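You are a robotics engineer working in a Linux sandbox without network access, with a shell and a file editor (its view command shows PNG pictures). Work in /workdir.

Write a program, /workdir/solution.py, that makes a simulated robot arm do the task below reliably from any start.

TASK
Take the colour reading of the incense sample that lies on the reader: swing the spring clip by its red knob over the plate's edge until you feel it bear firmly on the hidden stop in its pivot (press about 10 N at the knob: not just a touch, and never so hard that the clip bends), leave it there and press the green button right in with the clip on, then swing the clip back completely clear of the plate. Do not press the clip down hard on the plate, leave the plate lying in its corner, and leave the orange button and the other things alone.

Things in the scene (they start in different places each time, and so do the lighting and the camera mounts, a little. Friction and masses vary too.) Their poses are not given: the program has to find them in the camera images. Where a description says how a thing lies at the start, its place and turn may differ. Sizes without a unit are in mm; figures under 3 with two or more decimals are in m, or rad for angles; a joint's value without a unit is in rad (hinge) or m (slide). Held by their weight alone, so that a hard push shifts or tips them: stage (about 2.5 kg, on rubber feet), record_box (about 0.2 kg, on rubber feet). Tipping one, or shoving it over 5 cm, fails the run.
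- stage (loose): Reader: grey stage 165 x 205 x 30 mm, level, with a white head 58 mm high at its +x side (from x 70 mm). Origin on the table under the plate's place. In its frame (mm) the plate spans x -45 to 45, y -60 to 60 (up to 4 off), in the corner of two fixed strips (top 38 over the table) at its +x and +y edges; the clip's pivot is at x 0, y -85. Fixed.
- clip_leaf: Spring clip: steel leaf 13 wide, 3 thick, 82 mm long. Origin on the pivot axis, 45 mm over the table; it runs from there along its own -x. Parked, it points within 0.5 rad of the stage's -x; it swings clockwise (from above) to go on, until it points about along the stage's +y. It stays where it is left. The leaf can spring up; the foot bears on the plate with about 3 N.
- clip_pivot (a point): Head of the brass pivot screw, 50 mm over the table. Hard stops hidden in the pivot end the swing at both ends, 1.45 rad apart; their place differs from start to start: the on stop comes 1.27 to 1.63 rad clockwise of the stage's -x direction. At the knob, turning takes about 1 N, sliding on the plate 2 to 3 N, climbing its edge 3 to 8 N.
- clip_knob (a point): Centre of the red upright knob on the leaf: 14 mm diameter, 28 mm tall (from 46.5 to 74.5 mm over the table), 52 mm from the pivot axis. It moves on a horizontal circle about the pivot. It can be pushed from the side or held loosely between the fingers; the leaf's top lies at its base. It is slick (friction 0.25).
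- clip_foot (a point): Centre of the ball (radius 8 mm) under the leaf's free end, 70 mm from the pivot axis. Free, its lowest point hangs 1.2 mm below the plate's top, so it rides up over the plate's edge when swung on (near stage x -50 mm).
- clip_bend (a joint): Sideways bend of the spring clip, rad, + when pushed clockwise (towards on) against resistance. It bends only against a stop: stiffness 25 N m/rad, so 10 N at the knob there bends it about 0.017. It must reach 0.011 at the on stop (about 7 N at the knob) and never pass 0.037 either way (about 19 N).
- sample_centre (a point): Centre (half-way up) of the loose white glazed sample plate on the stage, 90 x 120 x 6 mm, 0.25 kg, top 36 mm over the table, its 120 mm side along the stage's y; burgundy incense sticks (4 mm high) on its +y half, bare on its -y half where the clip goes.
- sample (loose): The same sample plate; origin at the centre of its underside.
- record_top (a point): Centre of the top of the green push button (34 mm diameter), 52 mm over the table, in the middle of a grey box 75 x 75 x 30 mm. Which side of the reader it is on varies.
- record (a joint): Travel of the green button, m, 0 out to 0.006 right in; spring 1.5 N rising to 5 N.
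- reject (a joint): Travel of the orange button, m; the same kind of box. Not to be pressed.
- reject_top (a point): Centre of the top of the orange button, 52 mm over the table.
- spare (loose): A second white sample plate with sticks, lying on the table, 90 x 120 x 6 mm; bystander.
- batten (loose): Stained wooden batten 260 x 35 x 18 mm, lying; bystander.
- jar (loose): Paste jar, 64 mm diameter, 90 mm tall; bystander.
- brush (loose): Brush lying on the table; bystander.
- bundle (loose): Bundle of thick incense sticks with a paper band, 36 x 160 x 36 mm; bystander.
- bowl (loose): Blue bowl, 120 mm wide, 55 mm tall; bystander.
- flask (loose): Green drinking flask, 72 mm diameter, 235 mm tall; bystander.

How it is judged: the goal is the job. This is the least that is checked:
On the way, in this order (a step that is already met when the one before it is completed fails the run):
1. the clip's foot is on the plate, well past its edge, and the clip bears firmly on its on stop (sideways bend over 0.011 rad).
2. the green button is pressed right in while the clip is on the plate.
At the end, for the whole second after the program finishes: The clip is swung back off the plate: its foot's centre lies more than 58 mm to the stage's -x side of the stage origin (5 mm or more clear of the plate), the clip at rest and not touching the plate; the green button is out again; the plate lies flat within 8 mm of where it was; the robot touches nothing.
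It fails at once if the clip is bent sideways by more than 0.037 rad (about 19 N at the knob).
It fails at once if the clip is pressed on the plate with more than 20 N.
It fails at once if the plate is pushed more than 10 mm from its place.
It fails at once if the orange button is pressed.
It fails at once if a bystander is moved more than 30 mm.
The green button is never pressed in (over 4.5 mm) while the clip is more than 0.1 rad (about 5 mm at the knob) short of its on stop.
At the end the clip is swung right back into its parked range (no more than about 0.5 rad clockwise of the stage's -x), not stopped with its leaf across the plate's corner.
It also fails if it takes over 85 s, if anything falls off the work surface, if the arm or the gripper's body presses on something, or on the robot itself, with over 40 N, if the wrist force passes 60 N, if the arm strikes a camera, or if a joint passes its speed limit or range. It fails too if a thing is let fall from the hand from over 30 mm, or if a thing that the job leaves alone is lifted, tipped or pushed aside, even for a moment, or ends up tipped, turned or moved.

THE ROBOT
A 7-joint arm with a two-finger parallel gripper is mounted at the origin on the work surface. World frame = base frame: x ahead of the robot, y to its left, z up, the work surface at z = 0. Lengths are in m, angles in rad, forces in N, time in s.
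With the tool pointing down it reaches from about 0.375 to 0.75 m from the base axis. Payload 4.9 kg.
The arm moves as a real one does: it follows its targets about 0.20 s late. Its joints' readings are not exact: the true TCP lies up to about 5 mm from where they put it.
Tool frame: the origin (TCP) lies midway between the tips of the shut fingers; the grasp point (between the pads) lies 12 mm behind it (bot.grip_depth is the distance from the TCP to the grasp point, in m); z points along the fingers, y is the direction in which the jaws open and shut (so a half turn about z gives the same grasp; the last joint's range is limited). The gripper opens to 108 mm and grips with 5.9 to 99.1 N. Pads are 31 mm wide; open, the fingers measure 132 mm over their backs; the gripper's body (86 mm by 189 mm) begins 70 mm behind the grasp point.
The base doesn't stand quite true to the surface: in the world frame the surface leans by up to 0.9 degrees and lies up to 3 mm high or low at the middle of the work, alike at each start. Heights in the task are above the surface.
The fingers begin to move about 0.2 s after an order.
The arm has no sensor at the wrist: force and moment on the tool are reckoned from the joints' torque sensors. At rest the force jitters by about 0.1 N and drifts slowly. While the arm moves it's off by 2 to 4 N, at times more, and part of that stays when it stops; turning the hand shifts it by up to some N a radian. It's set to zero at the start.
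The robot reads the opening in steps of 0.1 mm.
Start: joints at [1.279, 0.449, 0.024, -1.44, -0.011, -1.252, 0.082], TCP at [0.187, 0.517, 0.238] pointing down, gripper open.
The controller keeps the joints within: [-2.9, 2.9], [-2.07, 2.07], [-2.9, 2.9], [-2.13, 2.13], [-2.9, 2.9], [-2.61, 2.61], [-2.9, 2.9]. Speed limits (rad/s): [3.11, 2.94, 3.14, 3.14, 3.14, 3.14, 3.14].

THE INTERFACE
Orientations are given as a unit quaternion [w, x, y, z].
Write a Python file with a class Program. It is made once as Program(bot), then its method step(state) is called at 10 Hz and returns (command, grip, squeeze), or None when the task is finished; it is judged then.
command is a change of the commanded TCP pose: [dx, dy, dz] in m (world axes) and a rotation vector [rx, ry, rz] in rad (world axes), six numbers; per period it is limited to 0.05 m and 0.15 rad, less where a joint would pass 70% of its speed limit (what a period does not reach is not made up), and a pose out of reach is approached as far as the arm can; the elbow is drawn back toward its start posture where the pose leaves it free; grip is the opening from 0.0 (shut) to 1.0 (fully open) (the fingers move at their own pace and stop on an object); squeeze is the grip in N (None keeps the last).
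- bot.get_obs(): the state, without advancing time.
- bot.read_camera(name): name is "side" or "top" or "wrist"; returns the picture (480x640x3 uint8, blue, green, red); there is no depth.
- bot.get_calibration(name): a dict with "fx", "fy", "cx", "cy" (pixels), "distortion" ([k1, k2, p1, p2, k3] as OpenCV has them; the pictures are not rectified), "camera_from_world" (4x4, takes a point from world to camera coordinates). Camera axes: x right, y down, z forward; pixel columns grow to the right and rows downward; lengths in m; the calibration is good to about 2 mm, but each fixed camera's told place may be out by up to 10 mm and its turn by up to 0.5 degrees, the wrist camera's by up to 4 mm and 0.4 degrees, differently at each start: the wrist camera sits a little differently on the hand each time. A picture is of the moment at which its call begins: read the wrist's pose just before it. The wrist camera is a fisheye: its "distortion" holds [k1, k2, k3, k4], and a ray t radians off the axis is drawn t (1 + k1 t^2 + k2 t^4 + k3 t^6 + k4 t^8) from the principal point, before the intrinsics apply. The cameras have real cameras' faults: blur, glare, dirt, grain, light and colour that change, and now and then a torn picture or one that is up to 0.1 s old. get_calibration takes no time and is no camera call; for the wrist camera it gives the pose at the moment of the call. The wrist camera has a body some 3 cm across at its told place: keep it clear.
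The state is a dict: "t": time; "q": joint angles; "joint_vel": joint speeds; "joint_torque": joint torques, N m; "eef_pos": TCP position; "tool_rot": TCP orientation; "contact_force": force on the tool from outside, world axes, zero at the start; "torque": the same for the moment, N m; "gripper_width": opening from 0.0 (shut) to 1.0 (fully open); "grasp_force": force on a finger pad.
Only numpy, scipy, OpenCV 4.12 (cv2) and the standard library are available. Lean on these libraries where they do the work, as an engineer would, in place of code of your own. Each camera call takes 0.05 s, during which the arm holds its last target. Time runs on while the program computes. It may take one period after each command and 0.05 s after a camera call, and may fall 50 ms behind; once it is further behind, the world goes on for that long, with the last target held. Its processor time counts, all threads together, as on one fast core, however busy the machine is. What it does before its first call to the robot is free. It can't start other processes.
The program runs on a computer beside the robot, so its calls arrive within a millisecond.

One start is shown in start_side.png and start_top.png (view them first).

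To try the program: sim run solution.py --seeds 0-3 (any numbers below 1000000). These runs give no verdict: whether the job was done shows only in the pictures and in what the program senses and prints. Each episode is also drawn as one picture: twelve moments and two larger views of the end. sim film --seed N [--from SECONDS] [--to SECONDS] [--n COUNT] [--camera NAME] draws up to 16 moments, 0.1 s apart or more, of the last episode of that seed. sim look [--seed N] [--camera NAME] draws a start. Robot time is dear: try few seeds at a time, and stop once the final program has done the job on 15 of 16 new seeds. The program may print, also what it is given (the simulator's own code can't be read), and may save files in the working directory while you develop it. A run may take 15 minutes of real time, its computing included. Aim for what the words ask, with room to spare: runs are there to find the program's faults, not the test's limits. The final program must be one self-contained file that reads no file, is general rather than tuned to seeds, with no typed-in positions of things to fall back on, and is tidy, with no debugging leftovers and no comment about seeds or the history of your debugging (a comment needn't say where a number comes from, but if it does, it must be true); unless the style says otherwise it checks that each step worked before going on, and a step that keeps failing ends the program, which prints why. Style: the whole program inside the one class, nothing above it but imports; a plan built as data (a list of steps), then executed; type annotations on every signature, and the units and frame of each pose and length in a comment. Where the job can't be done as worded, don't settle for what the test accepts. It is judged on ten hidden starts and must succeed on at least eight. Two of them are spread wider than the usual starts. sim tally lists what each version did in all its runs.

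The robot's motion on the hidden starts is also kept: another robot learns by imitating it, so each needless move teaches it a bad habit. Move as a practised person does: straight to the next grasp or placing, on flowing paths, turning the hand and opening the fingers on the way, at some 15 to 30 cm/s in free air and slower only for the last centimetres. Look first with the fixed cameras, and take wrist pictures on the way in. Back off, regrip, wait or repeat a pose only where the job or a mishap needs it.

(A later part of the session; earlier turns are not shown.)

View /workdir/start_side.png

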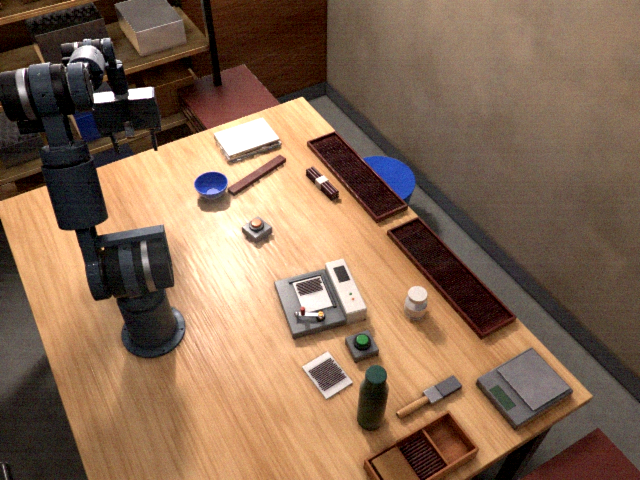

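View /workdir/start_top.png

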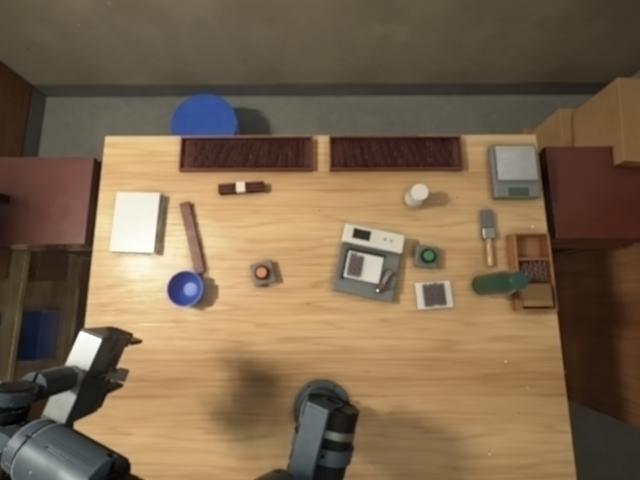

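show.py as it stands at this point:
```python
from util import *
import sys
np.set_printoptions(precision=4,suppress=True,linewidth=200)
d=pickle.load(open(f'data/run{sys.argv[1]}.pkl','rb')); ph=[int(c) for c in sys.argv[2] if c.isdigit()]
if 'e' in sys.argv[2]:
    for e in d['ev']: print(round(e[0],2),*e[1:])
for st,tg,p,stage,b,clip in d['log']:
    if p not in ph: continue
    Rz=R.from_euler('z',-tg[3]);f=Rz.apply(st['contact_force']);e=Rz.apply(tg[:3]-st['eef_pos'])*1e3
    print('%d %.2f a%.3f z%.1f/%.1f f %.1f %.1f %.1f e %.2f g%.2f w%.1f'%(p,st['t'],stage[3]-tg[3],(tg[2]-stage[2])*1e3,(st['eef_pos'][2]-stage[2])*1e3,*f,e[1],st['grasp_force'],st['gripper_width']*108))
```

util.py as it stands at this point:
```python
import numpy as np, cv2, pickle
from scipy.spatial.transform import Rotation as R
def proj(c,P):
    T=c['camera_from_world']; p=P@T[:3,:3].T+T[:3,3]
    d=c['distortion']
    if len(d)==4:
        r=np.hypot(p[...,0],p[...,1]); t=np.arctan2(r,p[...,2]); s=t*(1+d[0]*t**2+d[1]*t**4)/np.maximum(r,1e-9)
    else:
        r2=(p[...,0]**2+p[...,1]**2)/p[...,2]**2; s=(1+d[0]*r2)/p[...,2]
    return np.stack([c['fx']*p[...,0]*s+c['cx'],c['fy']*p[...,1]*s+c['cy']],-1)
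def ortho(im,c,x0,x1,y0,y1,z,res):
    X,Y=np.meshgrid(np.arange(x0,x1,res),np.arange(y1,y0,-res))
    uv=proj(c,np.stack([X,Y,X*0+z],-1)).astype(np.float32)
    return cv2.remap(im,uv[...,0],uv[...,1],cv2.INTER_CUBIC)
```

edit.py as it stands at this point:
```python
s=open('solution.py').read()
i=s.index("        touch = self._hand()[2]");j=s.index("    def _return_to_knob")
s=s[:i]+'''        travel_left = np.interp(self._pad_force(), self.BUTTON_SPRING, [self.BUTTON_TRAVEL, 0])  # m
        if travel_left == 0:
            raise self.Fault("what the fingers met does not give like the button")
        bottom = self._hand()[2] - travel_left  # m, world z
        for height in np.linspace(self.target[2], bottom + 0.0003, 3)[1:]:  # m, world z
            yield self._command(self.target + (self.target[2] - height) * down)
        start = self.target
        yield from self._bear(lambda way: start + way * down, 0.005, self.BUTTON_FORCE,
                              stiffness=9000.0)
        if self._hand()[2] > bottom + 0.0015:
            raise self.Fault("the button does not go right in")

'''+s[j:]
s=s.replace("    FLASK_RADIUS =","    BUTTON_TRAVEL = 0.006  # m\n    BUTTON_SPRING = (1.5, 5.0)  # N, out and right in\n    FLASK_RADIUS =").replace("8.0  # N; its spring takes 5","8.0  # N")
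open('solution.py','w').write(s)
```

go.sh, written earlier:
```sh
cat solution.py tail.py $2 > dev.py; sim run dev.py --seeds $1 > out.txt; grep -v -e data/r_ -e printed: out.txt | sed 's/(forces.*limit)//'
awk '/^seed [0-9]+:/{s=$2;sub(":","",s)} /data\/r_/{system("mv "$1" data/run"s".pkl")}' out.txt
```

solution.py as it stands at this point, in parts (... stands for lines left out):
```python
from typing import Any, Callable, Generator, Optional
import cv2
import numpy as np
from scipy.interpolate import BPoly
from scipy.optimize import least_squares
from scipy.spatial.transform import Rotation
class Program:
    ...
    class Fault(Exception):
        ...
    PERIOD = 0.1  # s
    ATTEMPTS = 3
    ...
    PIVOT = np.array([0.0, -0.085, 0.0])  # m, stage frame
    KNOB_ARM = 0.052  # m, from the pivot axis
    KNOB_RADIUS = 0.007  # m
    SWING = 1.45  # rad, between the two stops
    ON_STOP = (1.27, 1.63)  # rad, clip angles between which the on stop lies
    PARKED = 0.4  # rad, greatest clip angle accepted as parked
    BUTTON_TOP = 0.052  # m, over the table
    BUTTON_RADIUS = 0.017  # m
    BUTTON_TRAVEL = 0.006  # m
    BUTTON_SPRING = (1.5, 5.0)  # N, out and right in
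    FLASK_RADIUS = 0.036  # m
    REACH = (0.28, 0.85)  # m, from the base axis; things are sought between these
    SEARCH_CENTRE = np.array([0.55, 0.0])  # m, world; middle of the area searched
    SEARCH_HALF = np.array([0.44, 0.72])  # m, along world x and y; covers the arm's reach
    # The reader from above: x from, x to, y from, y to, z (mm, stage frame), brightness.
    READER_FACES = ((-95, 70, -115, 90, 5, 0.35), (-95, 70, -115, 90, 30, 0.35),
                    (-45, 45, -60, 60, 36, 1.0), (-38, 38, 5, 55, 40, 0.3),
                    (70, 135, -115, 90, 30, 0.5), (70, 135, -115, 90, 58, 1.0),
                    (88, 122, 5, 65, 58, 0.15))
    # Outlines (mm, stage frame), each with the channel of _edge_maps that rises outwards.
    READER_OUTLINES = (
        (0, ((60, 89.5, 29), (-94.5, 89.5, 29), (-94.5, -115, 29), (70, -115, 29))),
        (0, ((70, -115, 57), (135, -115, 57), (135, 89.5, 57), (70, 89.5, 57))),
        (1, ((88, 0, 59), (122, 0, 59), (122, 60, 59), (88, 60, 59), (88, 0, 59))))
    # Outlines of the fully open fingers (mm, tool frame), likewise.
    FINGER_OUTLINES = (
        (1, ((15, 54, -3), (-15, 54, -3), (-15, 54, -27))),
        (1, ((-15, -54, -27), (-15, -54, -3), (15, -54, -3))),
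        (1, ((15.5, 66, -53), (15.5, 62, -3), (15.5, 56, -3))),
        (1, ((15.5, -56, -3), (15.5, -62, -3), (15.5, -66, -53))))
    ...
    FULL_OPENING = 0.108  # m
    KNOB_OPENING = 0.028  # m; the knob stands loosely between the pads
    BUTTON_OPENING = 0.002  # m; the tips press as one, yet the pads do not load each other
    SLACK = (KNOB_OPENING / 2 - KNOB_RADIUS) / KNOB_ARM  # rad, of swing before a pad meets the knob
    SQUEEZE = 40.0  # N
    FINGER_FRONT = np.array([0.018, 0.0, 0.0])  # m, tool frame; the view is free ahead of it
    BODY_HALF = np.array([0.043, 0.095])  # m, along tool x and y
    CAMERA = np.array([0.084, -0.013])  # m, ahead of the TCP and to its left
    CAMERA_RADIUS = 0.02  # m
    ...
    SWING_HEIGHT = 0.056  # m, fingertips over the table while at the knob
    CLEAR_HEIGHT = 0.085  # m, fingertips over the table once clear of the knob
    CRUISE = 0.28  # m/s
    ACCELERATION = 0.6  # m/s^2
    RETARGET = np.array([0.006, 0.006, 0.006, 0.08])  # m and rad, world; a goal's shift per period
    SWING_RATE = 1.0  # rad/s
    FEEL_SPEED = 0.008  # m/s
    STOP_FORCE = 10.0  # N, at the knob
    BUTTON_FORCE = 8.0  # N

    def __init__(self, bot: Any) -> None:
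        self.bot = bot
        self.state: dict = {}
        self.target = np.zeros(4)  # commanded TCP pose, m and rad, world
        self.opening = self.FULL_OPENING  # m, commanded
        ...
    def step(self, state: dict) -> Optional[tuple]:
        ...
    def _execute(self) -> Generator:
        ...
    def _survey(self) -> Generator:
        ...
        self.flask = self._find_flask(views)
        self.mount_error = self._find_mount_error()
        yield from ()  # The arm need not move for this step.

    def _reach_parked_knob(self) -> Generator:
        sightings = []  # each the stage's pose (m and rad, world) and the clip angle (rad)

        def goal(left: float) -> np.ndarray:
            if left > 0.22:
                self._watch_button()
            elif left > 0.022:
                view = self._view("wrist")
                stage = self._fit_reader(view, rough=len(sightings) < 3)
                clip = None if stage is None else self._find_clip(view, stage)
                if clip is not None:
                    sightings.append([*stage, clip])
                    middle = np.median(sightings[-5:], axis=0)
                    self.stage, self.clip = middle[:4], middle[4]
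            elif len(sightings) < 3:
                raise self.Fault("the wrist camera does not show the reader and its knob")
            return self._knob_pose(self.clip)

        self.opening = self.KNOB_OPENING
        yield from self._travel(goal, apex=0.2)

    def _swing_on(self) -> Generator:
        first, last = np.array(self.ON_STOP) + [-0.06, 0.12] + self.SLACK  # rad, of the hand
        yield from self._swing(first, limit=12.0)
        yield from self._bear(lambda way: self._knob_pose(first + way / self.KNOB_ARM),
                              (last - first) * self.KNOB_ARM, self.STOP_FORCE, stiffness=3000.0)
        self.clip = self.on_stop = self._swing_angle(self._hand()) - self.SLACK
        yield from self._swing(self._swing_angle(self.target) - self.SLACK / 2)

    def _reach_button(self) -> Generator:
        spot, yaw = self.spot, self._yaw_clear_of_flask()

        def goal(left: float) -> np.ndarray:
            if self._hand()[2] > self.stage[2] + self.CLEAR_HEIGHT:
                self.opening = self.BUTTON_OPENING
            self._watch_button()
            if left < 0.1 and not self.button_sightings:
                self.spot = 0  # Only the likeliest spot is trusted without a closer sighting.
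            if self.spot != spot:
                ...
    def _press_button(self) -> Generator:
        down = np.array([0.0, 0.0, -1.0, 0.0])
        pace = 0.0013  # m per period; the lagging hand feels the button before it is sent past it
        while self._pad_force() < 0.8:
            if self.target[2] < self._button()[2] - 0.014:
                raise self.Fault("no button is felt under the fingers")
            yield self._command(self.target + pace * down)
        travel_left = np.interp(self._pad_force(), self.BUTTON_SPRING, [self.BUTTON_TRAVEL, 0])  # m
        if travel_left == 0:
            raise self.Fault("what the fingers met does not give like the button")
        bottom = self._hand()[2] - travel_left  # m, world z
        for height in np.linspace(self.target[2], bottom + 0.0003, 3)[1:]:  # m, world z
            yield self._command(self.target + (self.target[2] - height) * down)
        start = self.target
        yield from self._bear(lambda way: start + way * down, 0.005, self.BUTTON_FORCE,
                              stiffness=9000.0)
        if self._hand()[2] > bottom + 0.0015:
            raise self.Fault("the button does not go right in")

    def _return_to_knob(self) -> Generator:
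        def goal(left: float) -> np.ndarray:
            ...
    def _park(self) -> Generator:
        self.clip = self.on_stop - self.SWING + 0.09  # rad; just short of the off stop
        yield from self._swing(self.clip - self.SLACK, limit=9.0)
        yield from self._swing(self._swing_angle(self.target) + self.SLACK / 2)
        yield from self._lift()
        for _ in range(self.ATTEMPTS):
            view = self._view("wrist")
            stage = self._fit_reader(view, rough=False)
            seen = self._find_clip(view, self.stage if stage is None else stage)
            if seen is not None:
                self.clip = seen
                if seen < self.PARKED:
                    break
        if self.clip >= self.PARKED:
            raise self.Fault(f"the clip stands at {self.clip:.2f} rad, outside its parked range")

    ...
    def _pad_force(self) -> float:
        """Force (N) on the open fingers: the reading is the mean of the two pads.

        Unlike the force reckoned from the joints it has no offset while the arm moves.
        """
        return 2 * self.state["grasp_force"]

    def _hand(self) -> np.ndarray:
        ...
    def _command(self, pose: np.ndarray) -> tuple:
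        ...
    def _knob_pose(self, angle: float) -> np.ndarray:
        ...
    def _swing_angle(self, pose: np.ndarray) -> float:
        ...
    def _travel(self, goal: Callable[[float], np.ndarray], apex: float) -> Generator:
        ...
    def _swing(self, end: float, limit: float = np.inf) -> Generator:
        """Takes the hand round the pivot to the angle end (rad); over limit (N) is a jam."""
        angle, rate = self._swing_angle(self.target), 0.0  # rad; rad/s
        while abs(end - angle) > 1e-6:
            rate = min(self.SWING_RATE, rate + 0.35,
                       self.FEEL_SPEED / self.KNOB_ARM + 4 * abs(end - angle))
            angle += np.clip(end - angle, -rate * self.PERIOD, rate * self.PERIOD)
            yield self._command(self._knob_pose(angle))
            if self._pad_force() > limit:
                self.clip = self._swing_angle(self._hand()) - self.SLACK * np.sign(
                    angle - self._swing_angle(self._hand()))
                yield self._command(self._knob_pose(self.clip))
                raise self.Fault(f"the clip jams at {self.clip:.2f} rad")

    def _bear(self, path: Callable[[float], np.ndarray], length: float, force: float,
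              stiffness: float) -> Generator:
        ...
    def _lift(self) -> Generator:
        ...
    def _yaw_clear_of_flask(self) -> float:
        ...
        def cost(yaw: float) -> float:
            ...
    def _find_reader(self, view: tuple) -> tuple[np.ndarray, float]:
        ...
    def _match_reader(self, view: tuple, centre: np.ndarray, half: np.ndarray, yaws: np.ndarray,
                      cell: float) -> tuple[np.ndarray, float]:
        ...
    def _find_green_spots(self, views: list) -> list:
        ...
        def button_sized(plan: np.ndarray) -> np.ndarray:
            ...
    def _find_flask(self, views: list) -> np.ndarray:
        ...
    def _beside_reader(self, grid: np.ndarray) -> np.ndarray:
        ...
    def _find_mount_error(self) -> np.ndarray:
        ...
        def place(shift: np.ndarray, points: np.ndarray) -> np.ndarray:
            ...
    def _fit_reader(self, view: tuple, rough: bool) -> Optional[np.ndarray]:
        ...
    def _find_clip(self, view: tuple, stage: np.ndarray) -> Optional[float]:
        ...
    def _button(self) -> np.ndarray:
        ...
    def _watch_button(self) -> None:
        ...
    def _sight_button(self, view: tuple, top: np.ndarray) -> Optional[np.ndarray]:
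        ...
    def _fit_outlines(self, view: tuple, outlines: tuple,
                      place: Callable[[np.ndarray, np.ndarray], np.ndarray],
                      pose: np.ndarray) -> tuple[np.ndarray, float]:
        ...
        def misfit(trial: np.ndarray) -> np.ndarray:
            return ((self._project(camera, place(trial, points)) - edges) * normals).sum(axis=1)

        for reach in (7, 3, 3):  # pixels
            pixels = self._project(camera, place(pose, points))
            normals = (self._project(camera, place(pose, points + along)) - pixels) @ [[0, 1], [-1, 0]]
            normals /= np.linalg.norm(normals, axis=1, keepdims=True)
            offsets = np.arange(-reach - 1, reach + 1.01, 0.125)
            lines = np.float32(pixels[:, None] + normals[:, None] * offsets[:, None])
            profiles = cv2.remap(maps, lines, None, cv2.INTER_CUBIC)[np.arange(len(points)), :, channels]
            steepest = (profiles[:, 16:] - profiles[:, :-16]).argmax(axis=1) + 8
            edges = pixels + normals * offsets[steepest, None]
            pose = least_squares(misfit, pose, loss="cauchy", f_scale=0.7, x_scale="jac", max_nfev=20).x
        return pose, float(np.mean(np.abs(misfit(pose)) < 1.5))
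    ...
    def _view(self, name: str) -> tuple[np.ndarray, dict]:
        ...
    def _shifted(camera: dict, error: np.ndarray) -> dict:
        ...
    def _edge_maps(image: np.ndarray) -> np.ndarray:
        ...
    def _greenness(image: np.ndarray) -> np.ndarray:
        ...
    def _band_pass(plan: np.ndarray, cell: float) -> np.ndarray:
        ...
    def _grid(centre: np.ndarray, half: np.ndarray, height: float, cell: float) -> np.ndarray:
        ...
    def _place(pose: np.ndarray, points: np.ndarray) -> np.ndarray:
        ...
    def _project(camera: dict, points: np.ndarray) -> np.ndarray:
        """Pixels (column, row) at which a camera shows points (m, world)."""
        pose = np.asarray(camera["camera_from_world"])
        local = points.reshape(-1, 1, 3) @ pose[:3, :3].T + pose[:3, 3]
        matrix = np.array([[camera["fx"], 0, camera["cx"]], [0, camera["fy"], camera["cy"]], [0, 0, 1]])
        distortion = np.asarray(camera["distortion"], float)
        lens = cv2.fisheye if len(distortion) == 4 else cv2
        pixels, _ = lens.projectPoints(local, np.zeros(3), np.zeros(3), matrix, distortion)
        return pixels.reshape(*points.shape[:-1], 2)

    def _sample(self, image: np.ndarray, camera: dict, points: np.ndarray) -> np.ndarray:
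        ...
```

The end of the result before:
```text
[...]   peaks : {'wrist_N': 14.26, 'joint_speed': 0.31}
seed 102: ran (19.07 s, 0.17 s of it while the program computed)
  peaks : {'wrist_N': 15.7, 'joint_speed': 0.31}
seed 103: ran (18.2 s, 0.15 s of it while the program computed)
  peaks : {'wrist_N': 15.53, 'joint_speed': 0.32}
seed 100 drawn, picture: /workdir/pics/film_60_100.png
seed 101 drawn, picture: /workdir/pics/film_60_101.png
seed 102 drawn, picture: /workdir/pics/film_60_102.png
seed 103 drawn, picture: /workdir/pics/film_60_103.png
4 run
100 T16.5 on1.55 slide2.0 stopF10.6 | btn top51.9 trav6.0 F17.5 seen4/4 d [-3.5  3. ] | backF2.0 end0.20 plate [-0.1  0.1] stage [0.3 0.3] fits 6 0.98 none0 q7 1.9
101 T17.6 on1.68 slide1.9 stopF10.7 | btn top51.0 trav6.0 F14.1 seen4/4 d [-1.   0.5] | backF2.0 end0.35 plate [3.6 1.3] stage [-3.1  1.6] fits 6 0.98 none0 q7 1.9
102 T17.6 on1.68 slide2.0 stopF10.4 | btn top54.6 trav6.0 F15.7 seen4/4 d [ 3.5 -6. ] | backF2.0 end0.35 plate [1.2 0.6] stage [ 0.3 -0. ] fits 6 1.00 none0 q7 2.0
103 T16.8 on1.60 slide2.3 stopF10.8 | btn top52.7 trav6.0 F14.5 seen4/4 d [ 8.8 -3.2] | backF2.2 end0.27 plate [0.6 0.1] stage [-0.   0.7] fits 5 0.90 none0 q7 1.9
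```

```bash
cd /workdir; python3 show.py 100 45 | head -19; python3 show.py 101 e | grep -v match | tail -14; python3 show.py 101 23 | awk '$2>8.2' | head -28; python3 - <<'E'
from util import *
from solution import Program as P
for s in (4,25,5,6,7,100,101,102,103):
    d=pickle.load(open(f'data/run{s}.pkl','rb'));L=d['log'];p=P(None);p.stage=stage=L[-1][3]
    t=[l for l in L if l[2]==3][0][0]['t'];r=[]
    for q in d['pics']:
        if t+.1<q[3]['t']<t+.7:
            v=(np.float32(q[1])+10,P._shifted(q[2],R.from_quat(q[3]['tool_rot'],scalar_first=True).apply(d['mount'])));r.append(round(p._find_clip(v,stage) or 0,3))
    a=[p._swing_angle(np.r_[l[0]['eef_pos'],0])-p.SLACK for l in L if l[2]==2 and l[0]['grasp_force']<1.4]
    fin=[e[2][0] for e in d['ev'] if e[1]=='_fit_outlines'][-1]
    print(s,round(d['on'],3),'onset',round(max(a),3),r,'yaw diff',round(fin[3]-stage[3],3))
E
```

View /workdir/pics/film_60_101.png

```text
4 10.71 a1.662 z55.0/59.4 f -3.5 -1.1 1.1 e -0.16 g0.00 w1.9
4 10.81 a1.662 z53.7/56.7 f -3.0 -2.7 0.3 e -0.05 g0.00 w1.9
4 10.91 a1.662 z52.4/55.3 f -3.6 -4.3 1.2 e -0.21 g0.00 w1.9
4 11.01 a1.662 z51.1/54.1 f -4.0 -4.3 2.0 e -0.24 g0.00 w1.9
4 11.11 a1.662 z49.8/52.6 f -4.3 -3.7 1.7 e -0.17 g0.00 w1.9
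4 11.21 a1.662 z48.5/51.2 f -5.6 -3.3 3.2 e -0.16 g0.94 w1.9
4 11.31 a1.662 z47.3/50.0 f -4.6 -3.0 3.5 e -0.19 g1.31 w1.9
4 11.41 a1.662 z46.2/48.7 f -4.8 -2.1 3.8 e -0.19 g1.67 w1.9
4 11.51 a1.662 z45.4/47.5 f -5.3 -1.6 5.0 e -0.22 g2.02 w1.9
4 11.61 a1.662 z45.4/46.5 f -4.9 -1.4 5.1 e -0.23 g2.31 w1.9
4 11.71 a1.662 z45.4/46.0 f -5.7 -3.0 11.0 e -0.26 g5.59 w1.9
5 11.81 a1.662 z45.4/45.9 f -6.5 -4.9 17.2 e -0.34 g8.75 w1.9
5 11.91 a1.662 z51.4/46.0 f -6.1 -4.9 13.5 e -0.34 g7.13 w1.9
5 12.01 a1.662 z63.4/47.2 f -3.7 0.0 3.5 e -0.14 g2.06 w1.9
5 12.11 a1.661 z81.3/53.5 f -1.4 -1.2 -0.6 e 0.67 g0.00 w1.9
5 12.21 a1.658 z104.3/66.5 f -4.2 -2.4 0.2 e -0.42 g0.00 w1.9
5 12.31 a1.649 z123.5/85.2 f -1.5 -4.1 1.7 e -5.47 g0.00 w1.9
5 12.41 a1.637 z133.0/105.0 f -2.2 -2.3 1.4 e -9.70 g0.00 w1.9
5 12.51 a1.625 z137.6/121.5 f -1.9 -2.7 1.3 e -12.59 g0.00 w10.2
2.93 _find_clip 0.22500000000000087
3.08 _fit_outlines (array([0.6222, 0.0888, 0.0048, 0.0396]), 1.0)
3.08 _find_clip 0.22500000000000084
3.23 _fit_outlines (array([0.6217, 0.0892, 0.005 , 0.0412]), 0.98)
3.23 _find_clip 0.24000000000000088
3.38 _fit_outlines (array([ 0.6242,  0.0881, -0.0024,  0.0537]), 0.79)
3.38 _find_clip 0.23500000000000085
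9.23 _yaw_clear_of_flask -1.749081334100598
9.93 _sight_button [ 0.4872 -0.2403]
10.08 _sight_button [ 0.4872 -0.2403]
10.23 _sight_button [ 0.4872 -0.2413]
10.38 _sight_button [ 0.4872 -0.2408]
17.63 _fit_outlines (array([0.6212, 0.0898, 0.0056, 0.0551]), 0.96)
17.63 _find_clip 0.345000000000001
2 8.23 a1.806 z56.0/56.5 f 4.0 -1.2 0.7 e 1.61 g1.62 w28.0
2 8.33 a1.822 z56.0/56.4 f 3.5 -3.1 2.1 e 1.96 g2.56 w28.0
2 8.43 a1.837 z56.0/56.3 f 3.4 -3.1 2.5 e 2.31 g3.28 w28.1
2 8.53 a1.844 z56.0/56.1 f 3.4 -5.2 4.8 e 2.34 g3.97 w28.1
2 8.63 a1.848 z56.0/56.0 f 4.3 -6.3 4.5 e 2.29 g4.35 w28.1
2 8.73 a1.855 z56.0/55.6 f 4.1 -7.5 3.7 e 2.51 g4.69 w28.1
2 8.83 a1.858 z56.0/55.2 f 3.5 -8.3 5.2 e 2.52 g4.99 w28.1
2 8.93 a1.858 z56.0/55.1 f 3.5 -8.7 5.0 e 2.23 g5.36 w28.1
2 9.03 a1.823 z56.0/55.1 f 2.0 -8.1 5.3 e 0.44 g4.96 w28.1
2 9.13 a1.794 z56.0/55.1 f 1.5 -6.4 5.2 e -0.76 g4.01 w28.1
3 9.23 a1.790 z56.0/55.2 f 1.5 -5.1 0.6 e -0.37 g2.86 w28.1
3 9.33 a1.790 z62.0/55.4 f 2.1 -3.6 -4.5 e 0.18 g2.12 w28.0
3 9.43 a1.790 z74.0/57.7 f 0.8 -2.5 -3.8 e 0.19 g1.96 w28.0
3 9.53 a1.790 z91.8/64.9 f 3.9 -1.1 -3.2 e -0.07 g1.28 w28.0
3 9.63 a1.790 z112.3/78.3 f 3.0 1.8 -0.9 e -3.82 g0.00 w28.0
3 9.73 a1.790 z125.8/96.0 f 1.2 0.8 -0.2 e -9.82 g0.00 w28.0
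3 9.83 a1.790 z132.6/113.2 f 3.0 2.7 -0.3 e -14.23 g0.00 w28.0
3 9.93 a1.790 z136.4/125.7 f 1.3 2.6 1.1 e -16.31 g0.00 w28.0
3 10.08 a1.790 z139.2/136.1 f 2.2 2.7 0.8 e -17.90 g0.00 w13.6
3 10.23 a1.790 z139.6/139.9 f 1.4 2.6 0.0 e -19.38 g0.00 w2.7
3 10.38 a1.790 z137.8/141.5 f 3.4 0.5 1.1 e -19.33 g0.00 w2.1
3 10.53 a1.790 z133.0/140.8 f 2.3 1.1 0.2 e -19.22 g0.00 w1.9
3 10.63 a1.790 z126.6/138.4 f 1.9 1.8 -0.8 e -19.11 g0.00 w1.9
3 10.73 a1.790 z115.7/133.9 f 2.9 1.6 2.4 e -16.77 g0.00 w1.9
3 10.83 a1.790 z101.5/127.0 f 3.5 0.8 0.3 e -12.80 g0.00 w1.9
3 10.93 a1.790 z88.0/116.5 f 3.7 1.7 -0.0 e -8.16 g0.00 w1.9
3 11.03 a1.790 z77.3/103.0 f 3.4 0.1 -0.2 e -4.34 g0.00 w1.9
3 11.13 a1.790 z69.2/89.2 f 4.9 2.2 -1.3 e -2.05 g0.00 w1.9
4 1.639 onset 1.593 [1.61, 1.605] yaw diff 0.013
25 1.357 onset 1.316 [1.325, 1.32] yaw diff 0.024
5 1.342 onset 1.301 [1.305, 1.305, 1.305] yaw diff 0.019
6 1.576 onset 1.52 [1.531, 1.529, 1.515] yaw diff 0.018
7 1.466 onset 1.417 [1.43, 1.44, 1.425] yaw diff 0.016
100 1.554 onset 1.507 [1.5, 1.51, 1.51] yaw diff 0.019
101 1.68 onset 1.631 [] yaw diff 0.014
102 1.683 onset 1.629 [] yaw diff 0.016
103 1.602 onset 1.551 [] yaw diff 0.011
```

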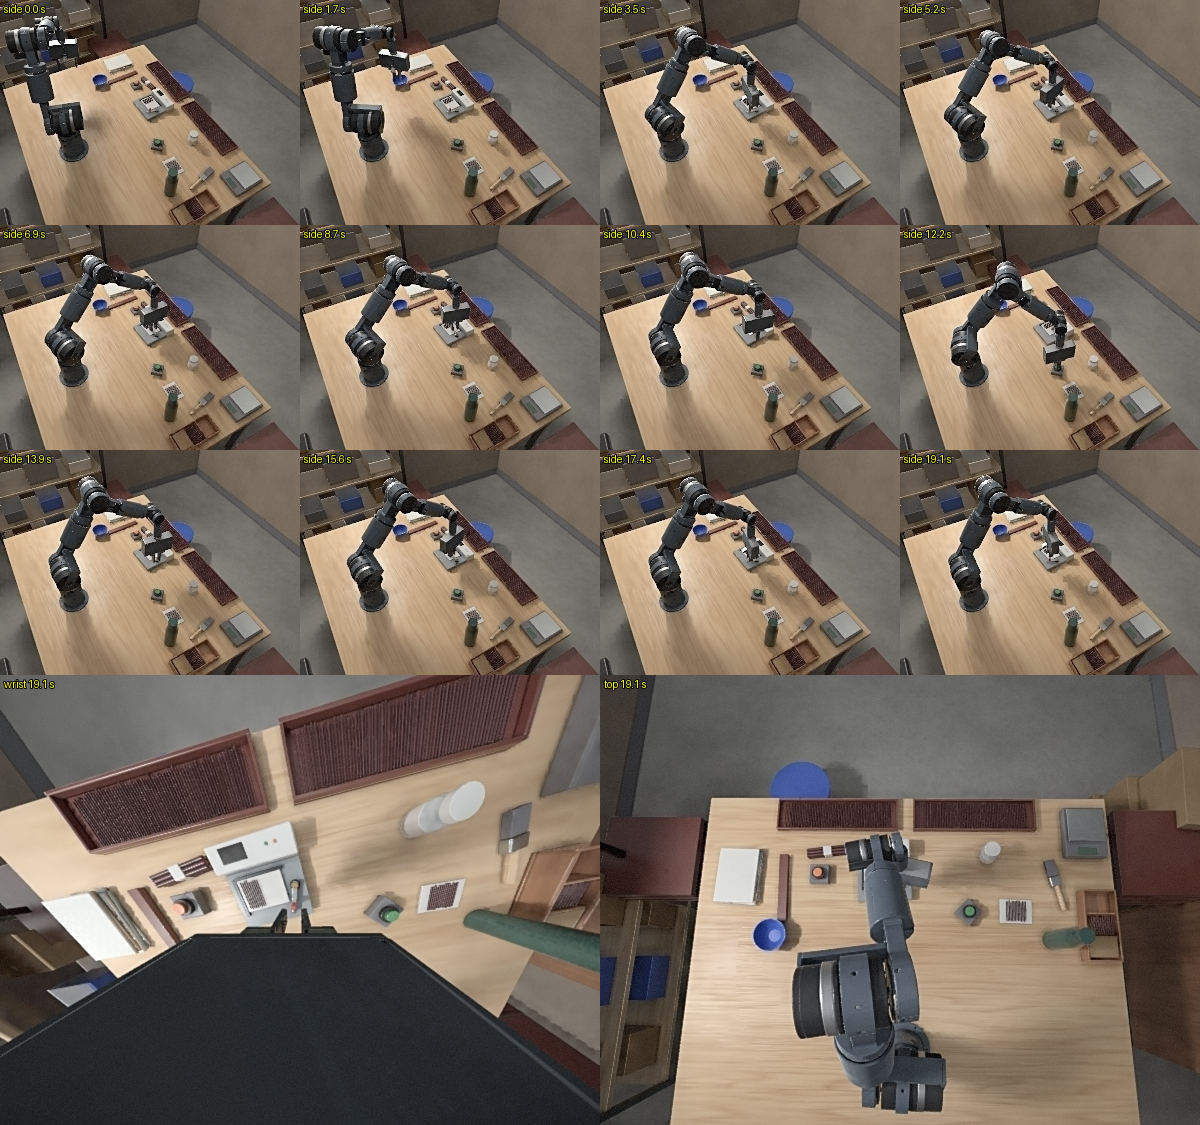

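```bash
cd /workdir; cat > edit.py <<'E'
s=open('solution.py').read()
def rep(a,b):
    global s
    assert a in s,a; s=s.replace(a,b)
rep('''self._swing_angle(self._hand()) - self.SLACK
        yield from self._swing(self._swing_angle(self.target) - self.SLACK / 2)''','''self._swing_angle(self._hand()) - self.SLACK - self.STOP_GIVE
        yield from self._swing(self.clip + self.SLACK / 2)''')
rep("    BUTTON_FORCE =","    STOP_GIVE = 0.045  # rad, that the hand goes on past the stop under that force\n    BUTTON_FORCE =")
rep("self.SWING + 0.09","self.SWING + 0.05")
rep("bottom + 0.0003","bottom + 0.0006")
rep("(88, 122, 5, 65, 58","(88, 122, 0, 60, 58")
rep('''            profiles = cv2.remap(maps, lines, None, cv2.INTER_CUBIC)[np.arange(len(points)), :, channels]
''','''            profiles = cv2.remap(maps, lines, None, cv2.INTER_CUBIC)
            profiles = profiles[np.arange(len(points)), :, channels]
''')
rep('''            normals = (self._project(camera, place(pose, points + along)) - pixels) @ [[0, 1], [-1, 0]]
''','''            tangents = self._project(camera, place(pose, points + along)) - pixels
            normals = tangents @ [[0, 1], [-1, 0]]
''')
rep('f_scale=0.7, x_scale="jac", max_nfev=20).x','f_scale=0.7, x_scale="jac",\n                                 max_nfev=20).x')
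rep('camera["cy"]], [0, 0, 1]])','camera["cy"]],\n                           [0, 0, 1]])')
rep("        yield from self._travel(goal, apex=0.2)","        yield from self._travel(goal, self.LOOK_APEX)")
rep("apex=0.15","self.HOP_APEX")
rep("    CRUISE =","    LOOK_APEX = 0.2  # m, world z; the way in, high enough to show the whole reader\n    HOP_APEX = 0.15  # m, world z; the way between the knob and the button\n    CRUISE =")
rep("        def goal(left: float) -> np.ndarray:\n","        def goal(left: float) -> np.ndarray:  # m to go; TCP pose in m and rad, world\n")
rep("        if self.clip >= self.PARKED:\n",'''        if seen is None:
            print("The knob is not seen after parking; going by the swing that was made.")
        if self.clip >= self.PARKED:
''')
rep("Force (N) on the open fingers","Force (N) from outside on the fingers")
open('solution.py','w').write(s)
E
python3 edit.py; bash go.sh 200-207 | grep -v drawn; python3 summ.py $(seq 200 207)
```

```text
seed 200: ran (16.54 s, 0.14 s of it while the program computed)
  peaks : {'wrist_N': 14.23, 'joint_speed': 0.31}
seed 201: ran (18.48 s, 0.18 s of it while the program computed)
  peaks : {'wrist_N': 13.05, 'joint_speed': 0.32}
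seed 202: ran (17.27 s, 0.22 s of it while the program computed)
  peaks : {'wrist_N': 15.19, 'joint_speed': 0.31}
seed 203: ran (18.69 s, 0.19 s of it while the program computed)
  peaks : {'wrist_N': 19.53, 'joint_speed': 0.32}
seed 204: ran (20.01 s, 0.11 s of it while the program computed)
  peaks : {'wrist_N': 11.41, 'joint_speed': 0.31}
seed 205: ran (19.57 s, 0.12 s of it while the program computed)
  peaks : {'wrist_N': 14.25, 'joint_speed': 0.32}
seed 206: ran (18.97 s, 0.17 s of it while the program computed)
  peaks : {'wrist_N': 15.98, 'joint_speed': 0.32}
seed 207: ran (17.83 s, 0.13 s of it while the program computed)
  peaks : {'wrist_N': 17.73, 'joint_speed': 0.32}
8 run
200 T15.1 on1.30 slide1.7 stopF10.5 | btn top52.4 trav6.0 F14.4 seen4/4 d [4. 4.] | backF1.9 end-0.03 plate [1.5 0.7] stage [ 0.1 -0. ] fits 6 1.00 none0 q7 1.6
201 T17.0 on1.60 slide2.1 stopF10.9 | btn top50.8 trav5.9 F13.1 seen4/4 d [3. 6.] | backF2.1 end0.21 plate [0.9 0.4] stage [0.5 0.3] fits 6 0.99 none0 q7 1.6
202 T15.8 on1.37 slide1.8 stopF10.5 | btn top51.4 trav6.0 F15.4 seen4/4 d [3.9 2.1] | backF1.9 end0.03 plate [2.3 0.9] stage [0.2 0.4] fits 5 1.00 none0 q7 1.8
203 T17.2 on1.53 slide2.2 stopF10.3 | btn top50.5 trav6.1 F19.1 seen4/4 d [1. 8.] | backF2.1 end0.17 plate [0.1 0.2] stage [0.5 0.1] fits 6 0.94 none0 q7 1.7
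204 T18.6 on1.63 slide2.3 stopF10.8 | btn top51.8 trav5.9 F9.8 seen4/4 d [ 0.9 -1.6] | backF2.1 end0.26 plate [2.9 1.7] stage [0.3 0.2] fits 6 0.95 none0 q7 2.4
205 T18.1 on1.42 slide1.9 stopF10.7 | btn top51.5 trav6.0 F14.0 seen4/4 d [ 4.2 -1.2] | backF2.0 end0.05 plate [2.  0.9] stage [0.5 0.9] fits 5 0.96 none0 q7 2.4
206 T17.5 on1.52 slide2.1 stopF10.4 | btn top52.2 trav6.0 F14.6 seen4/4 d [ 4.8 -2.8] | backF2.0 end0.16 plate [ 0.2 -0. ] stage [0.3 0.1] fits 6 0.98 none0 q7 2.3
207 T16.4 on1.53 slide2.0 stopF10.4 | btn top51.8 trav6.0 F15.9 seen4/4 d [5.6 0. ] | backF2.0 end0.17 plate [-0.3  0.5] stage [1.2 0.2] fits 6 0.90 none0 q7 2.0
```

```bash
cd /workdir; cat > inj.py <<'E'

_L = Program
class Program(_L):
    once=True
    def _find_clip(s,v,st): return None if s.state['t']<4.2 else super()._find_clip(v,st)
    def _find_green_spots(s,v):
        r=super()._find_green_spots(v); return [r[0]+[-.1,-.03,0]]+r[:2]
    def _park(s):
        if s.once:
            s.once=False; s.SWING=1.0
        else: s.SWING=1.45
        yield from super()._park()
E
bash go.sh 6 inj.py; python3 show.py 203 4 | tail -1; python3 show.py 103 4 | tail -1
t=$(python3 show.py 203 4 | tail -1 | cut -d' ' -f2); sim film --seed 203 --from $(python3 -c "print($t-1.2)") --to $t --n 4 --camera wrist
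```

```text
seed 6: ran (24.05 s, 0.15 s of it while the program computed)
  peaks : {'wrist_N': 14.64, 'joint_speed': 0.31}
    Attempt 1 to put the fingers round the knob failed: the wrist camera does not show the reader and its knob.
    Attempt 1 to go to the green button failed: the wrist camera shows no green button there.
    Attempt 1 to park the clip and lift off failed: the clip stands at 0.59 rad, outside its parked range.
seed 6 drawn, picture: /workdir/pics/film_69_6.png
1 run
4 12.24 a1.911 z44.0/44.5 f -5.5 -1.6 14.1 e -0.25 g7.96 w1.9
4 11.85 a1.711 z46.1/46.8 f 0.1 -4.3 9.7 e -0.31 g4.71 w1.9
picture: /workdir/pics/part_2_203.png
```

View /workdir/pics/part_2_203.png

```bash
cd /workdir; python3 show.py 6 1 | awk '$2>3.2 && $2<5'; python3 show.py 203 e | grep sight;  python3 show.py 103 e | grep sight; python3 - <<'E'
from util import *
for s in (9,26,100,102,103,200,201,202,203,205,206,207):
    L=pickle.load(open(f'data/run{s}.pkl','rb'))['log'];b=[l for l in L if l[2]==4]+[l for l in L if l[2]==5][:2]
    i=np.argmax([l[0]['grasp_force'] for l in b]);j=max(k for k in range(i) if b[k][0]['grasp_force']<2.5)
    print(s,(b[i][0]['contact_force']-b[j][0]['contact_force']).round(1),(b[i][0]['torque']-b[j][0]['torque']).round(3))
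E
```

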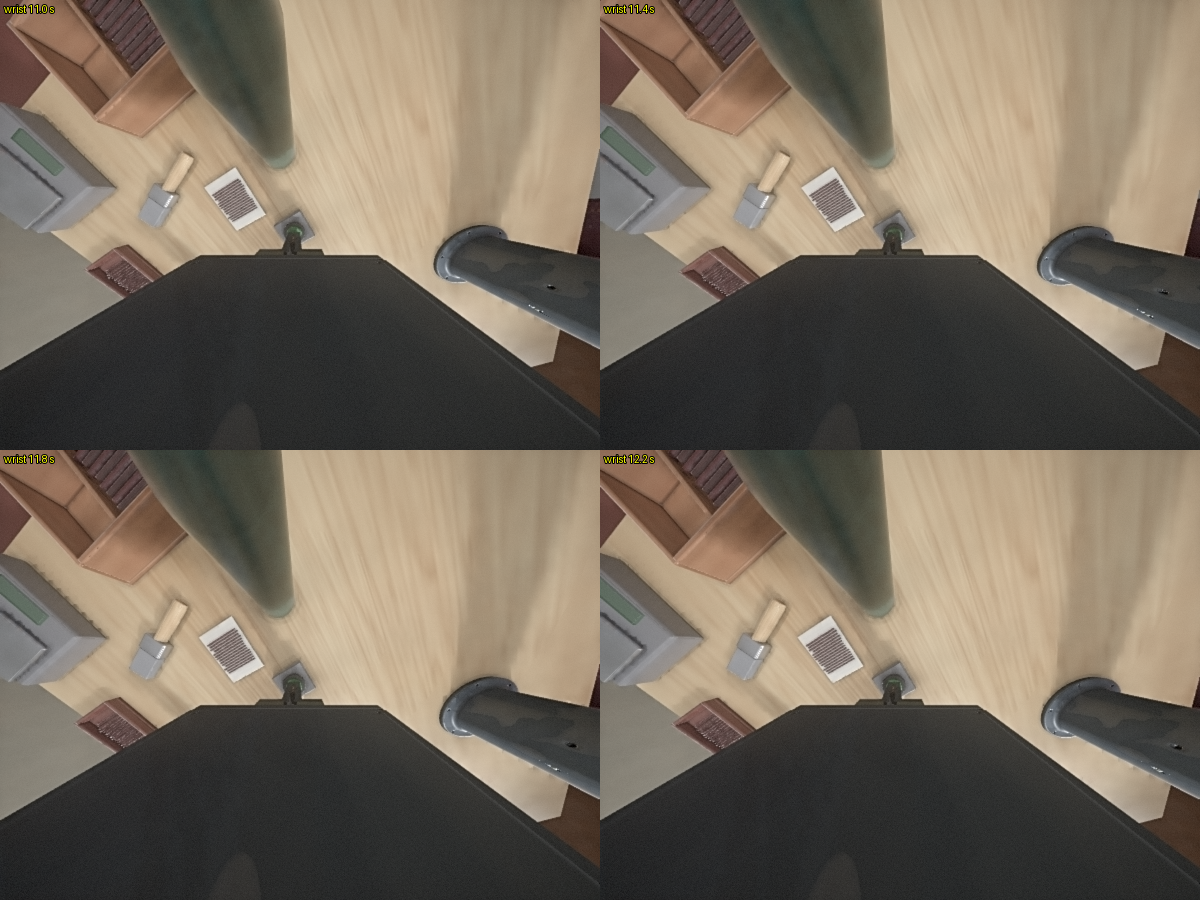

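```text
1 3.30 a-0.008 z108.9/151.4 f 1.0 -5.8 0.7 e -26.15 g0.00 w28.0
1 3.45 a-0.001 z85.5/123.6 f 1.2 -4.0 0.5 e -8.85 g0.00 w28.0
1 3.60 a-0.000 z70.7/97.8 f 0.6 -3.5 0.0 e -0.92 g0.00 w28.0
1 3.70 a-0.000 z70.7/84.6 f -0.1 -2.1 -1.1 e 0.18 g0.00 w28.0
1 3.80 a-0.000 z70.7/75.9 f 0.3 -3.2 -1.1 e -0.55 g0.00 w28.0
1 3.90 a-0.000 z70.7/73.0 f 0.9 -2.4 -1.0 e -0.54 g0.00 w28.0
1 4.00 a-0.000 z70.7/71.6 f 0.4 -1.6 -1.8 e -0.33 g0.00 w28.0
1 4.10 a-0.000 z70.7/71.1 f 1.0 -1.7 -1.0 e -0.25 g0.00 w28.0
1 4.20 a-0.000 z77.1/71.1 f 1.2 -1.8 -1.2 e 0.06 g0.00 w28.0
1 4.30 a-0.000 z89.1/73.3 f 1.1 -2.9 -1.0 e 0.17 g0.00 w28.0
1 4.40 a0.003 z101.9/75.0 f 1.1 -2.5 -2.4 e 0.24 g0.00 w28.0
1 4.55 a0.006 z137.8/94.5 f 0.7 -1.7 0.2 e 0.20 g0.00 w28.0
1 4.70 a0.028 z179.4/123.7 f 0.6 -3.7 -1.6 e 0.80 g0.00 w28.0
1 4.85 a0.091 z155.6/160.5 f 1.1 -2.0 3.7 e 3.19 g0.00 w28.0
8.74 _sight_button [ 0.3946 -0.321 ]
8.89 _sight_button [ 0.3936 -0.321 ]
9.04 _sight_button [ 0.3926 -0.321 ]
9.19 _sight_button [ 0.3911 -0.322 ]
1.8 _sight_button [0.564 0.181]
1.95 _sight_button [0.565 0.181]
2.1 _sight_button [0.565 0.18 ]
2.25 _sight_button [0.5655 0.18  ]
9 [-2.4  0.4 12. ] [ 0.067  0.531 -0.007]
26 [-3.6 -0.9 10. ] [-0.155  0.677  0.128]
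100 [-2.6  2.8 12.1] [0.507 0.361 0.016]
102 [-2.5  2.2 10.6] [ 0.519  0.339 -0.016]
103 [-3.2 -0.6  9.7] [-0.113  0.659  0.06 ]
200 [-2.1  2.3  9.9] [ 0.341  0.289 -0.093]
201 [-0.9  1.4  8.8] [ 0.427  0.185 -0.023]
202 [-2.7  0.1 10.8] [-0.024  0.529 -0.029]
203 [ 0.3  2.6 14.7] [0.531 0.268 0.072]
205 [-2.6 -1.4  8.5] [-0.304  0.626 -0.037]
206 [-2.9 -0.2  9.6] [-0.053  0.637  0.049]
207 [-2.3 -0.4 11.1] [ 0.002  0.45  -0.008]
```

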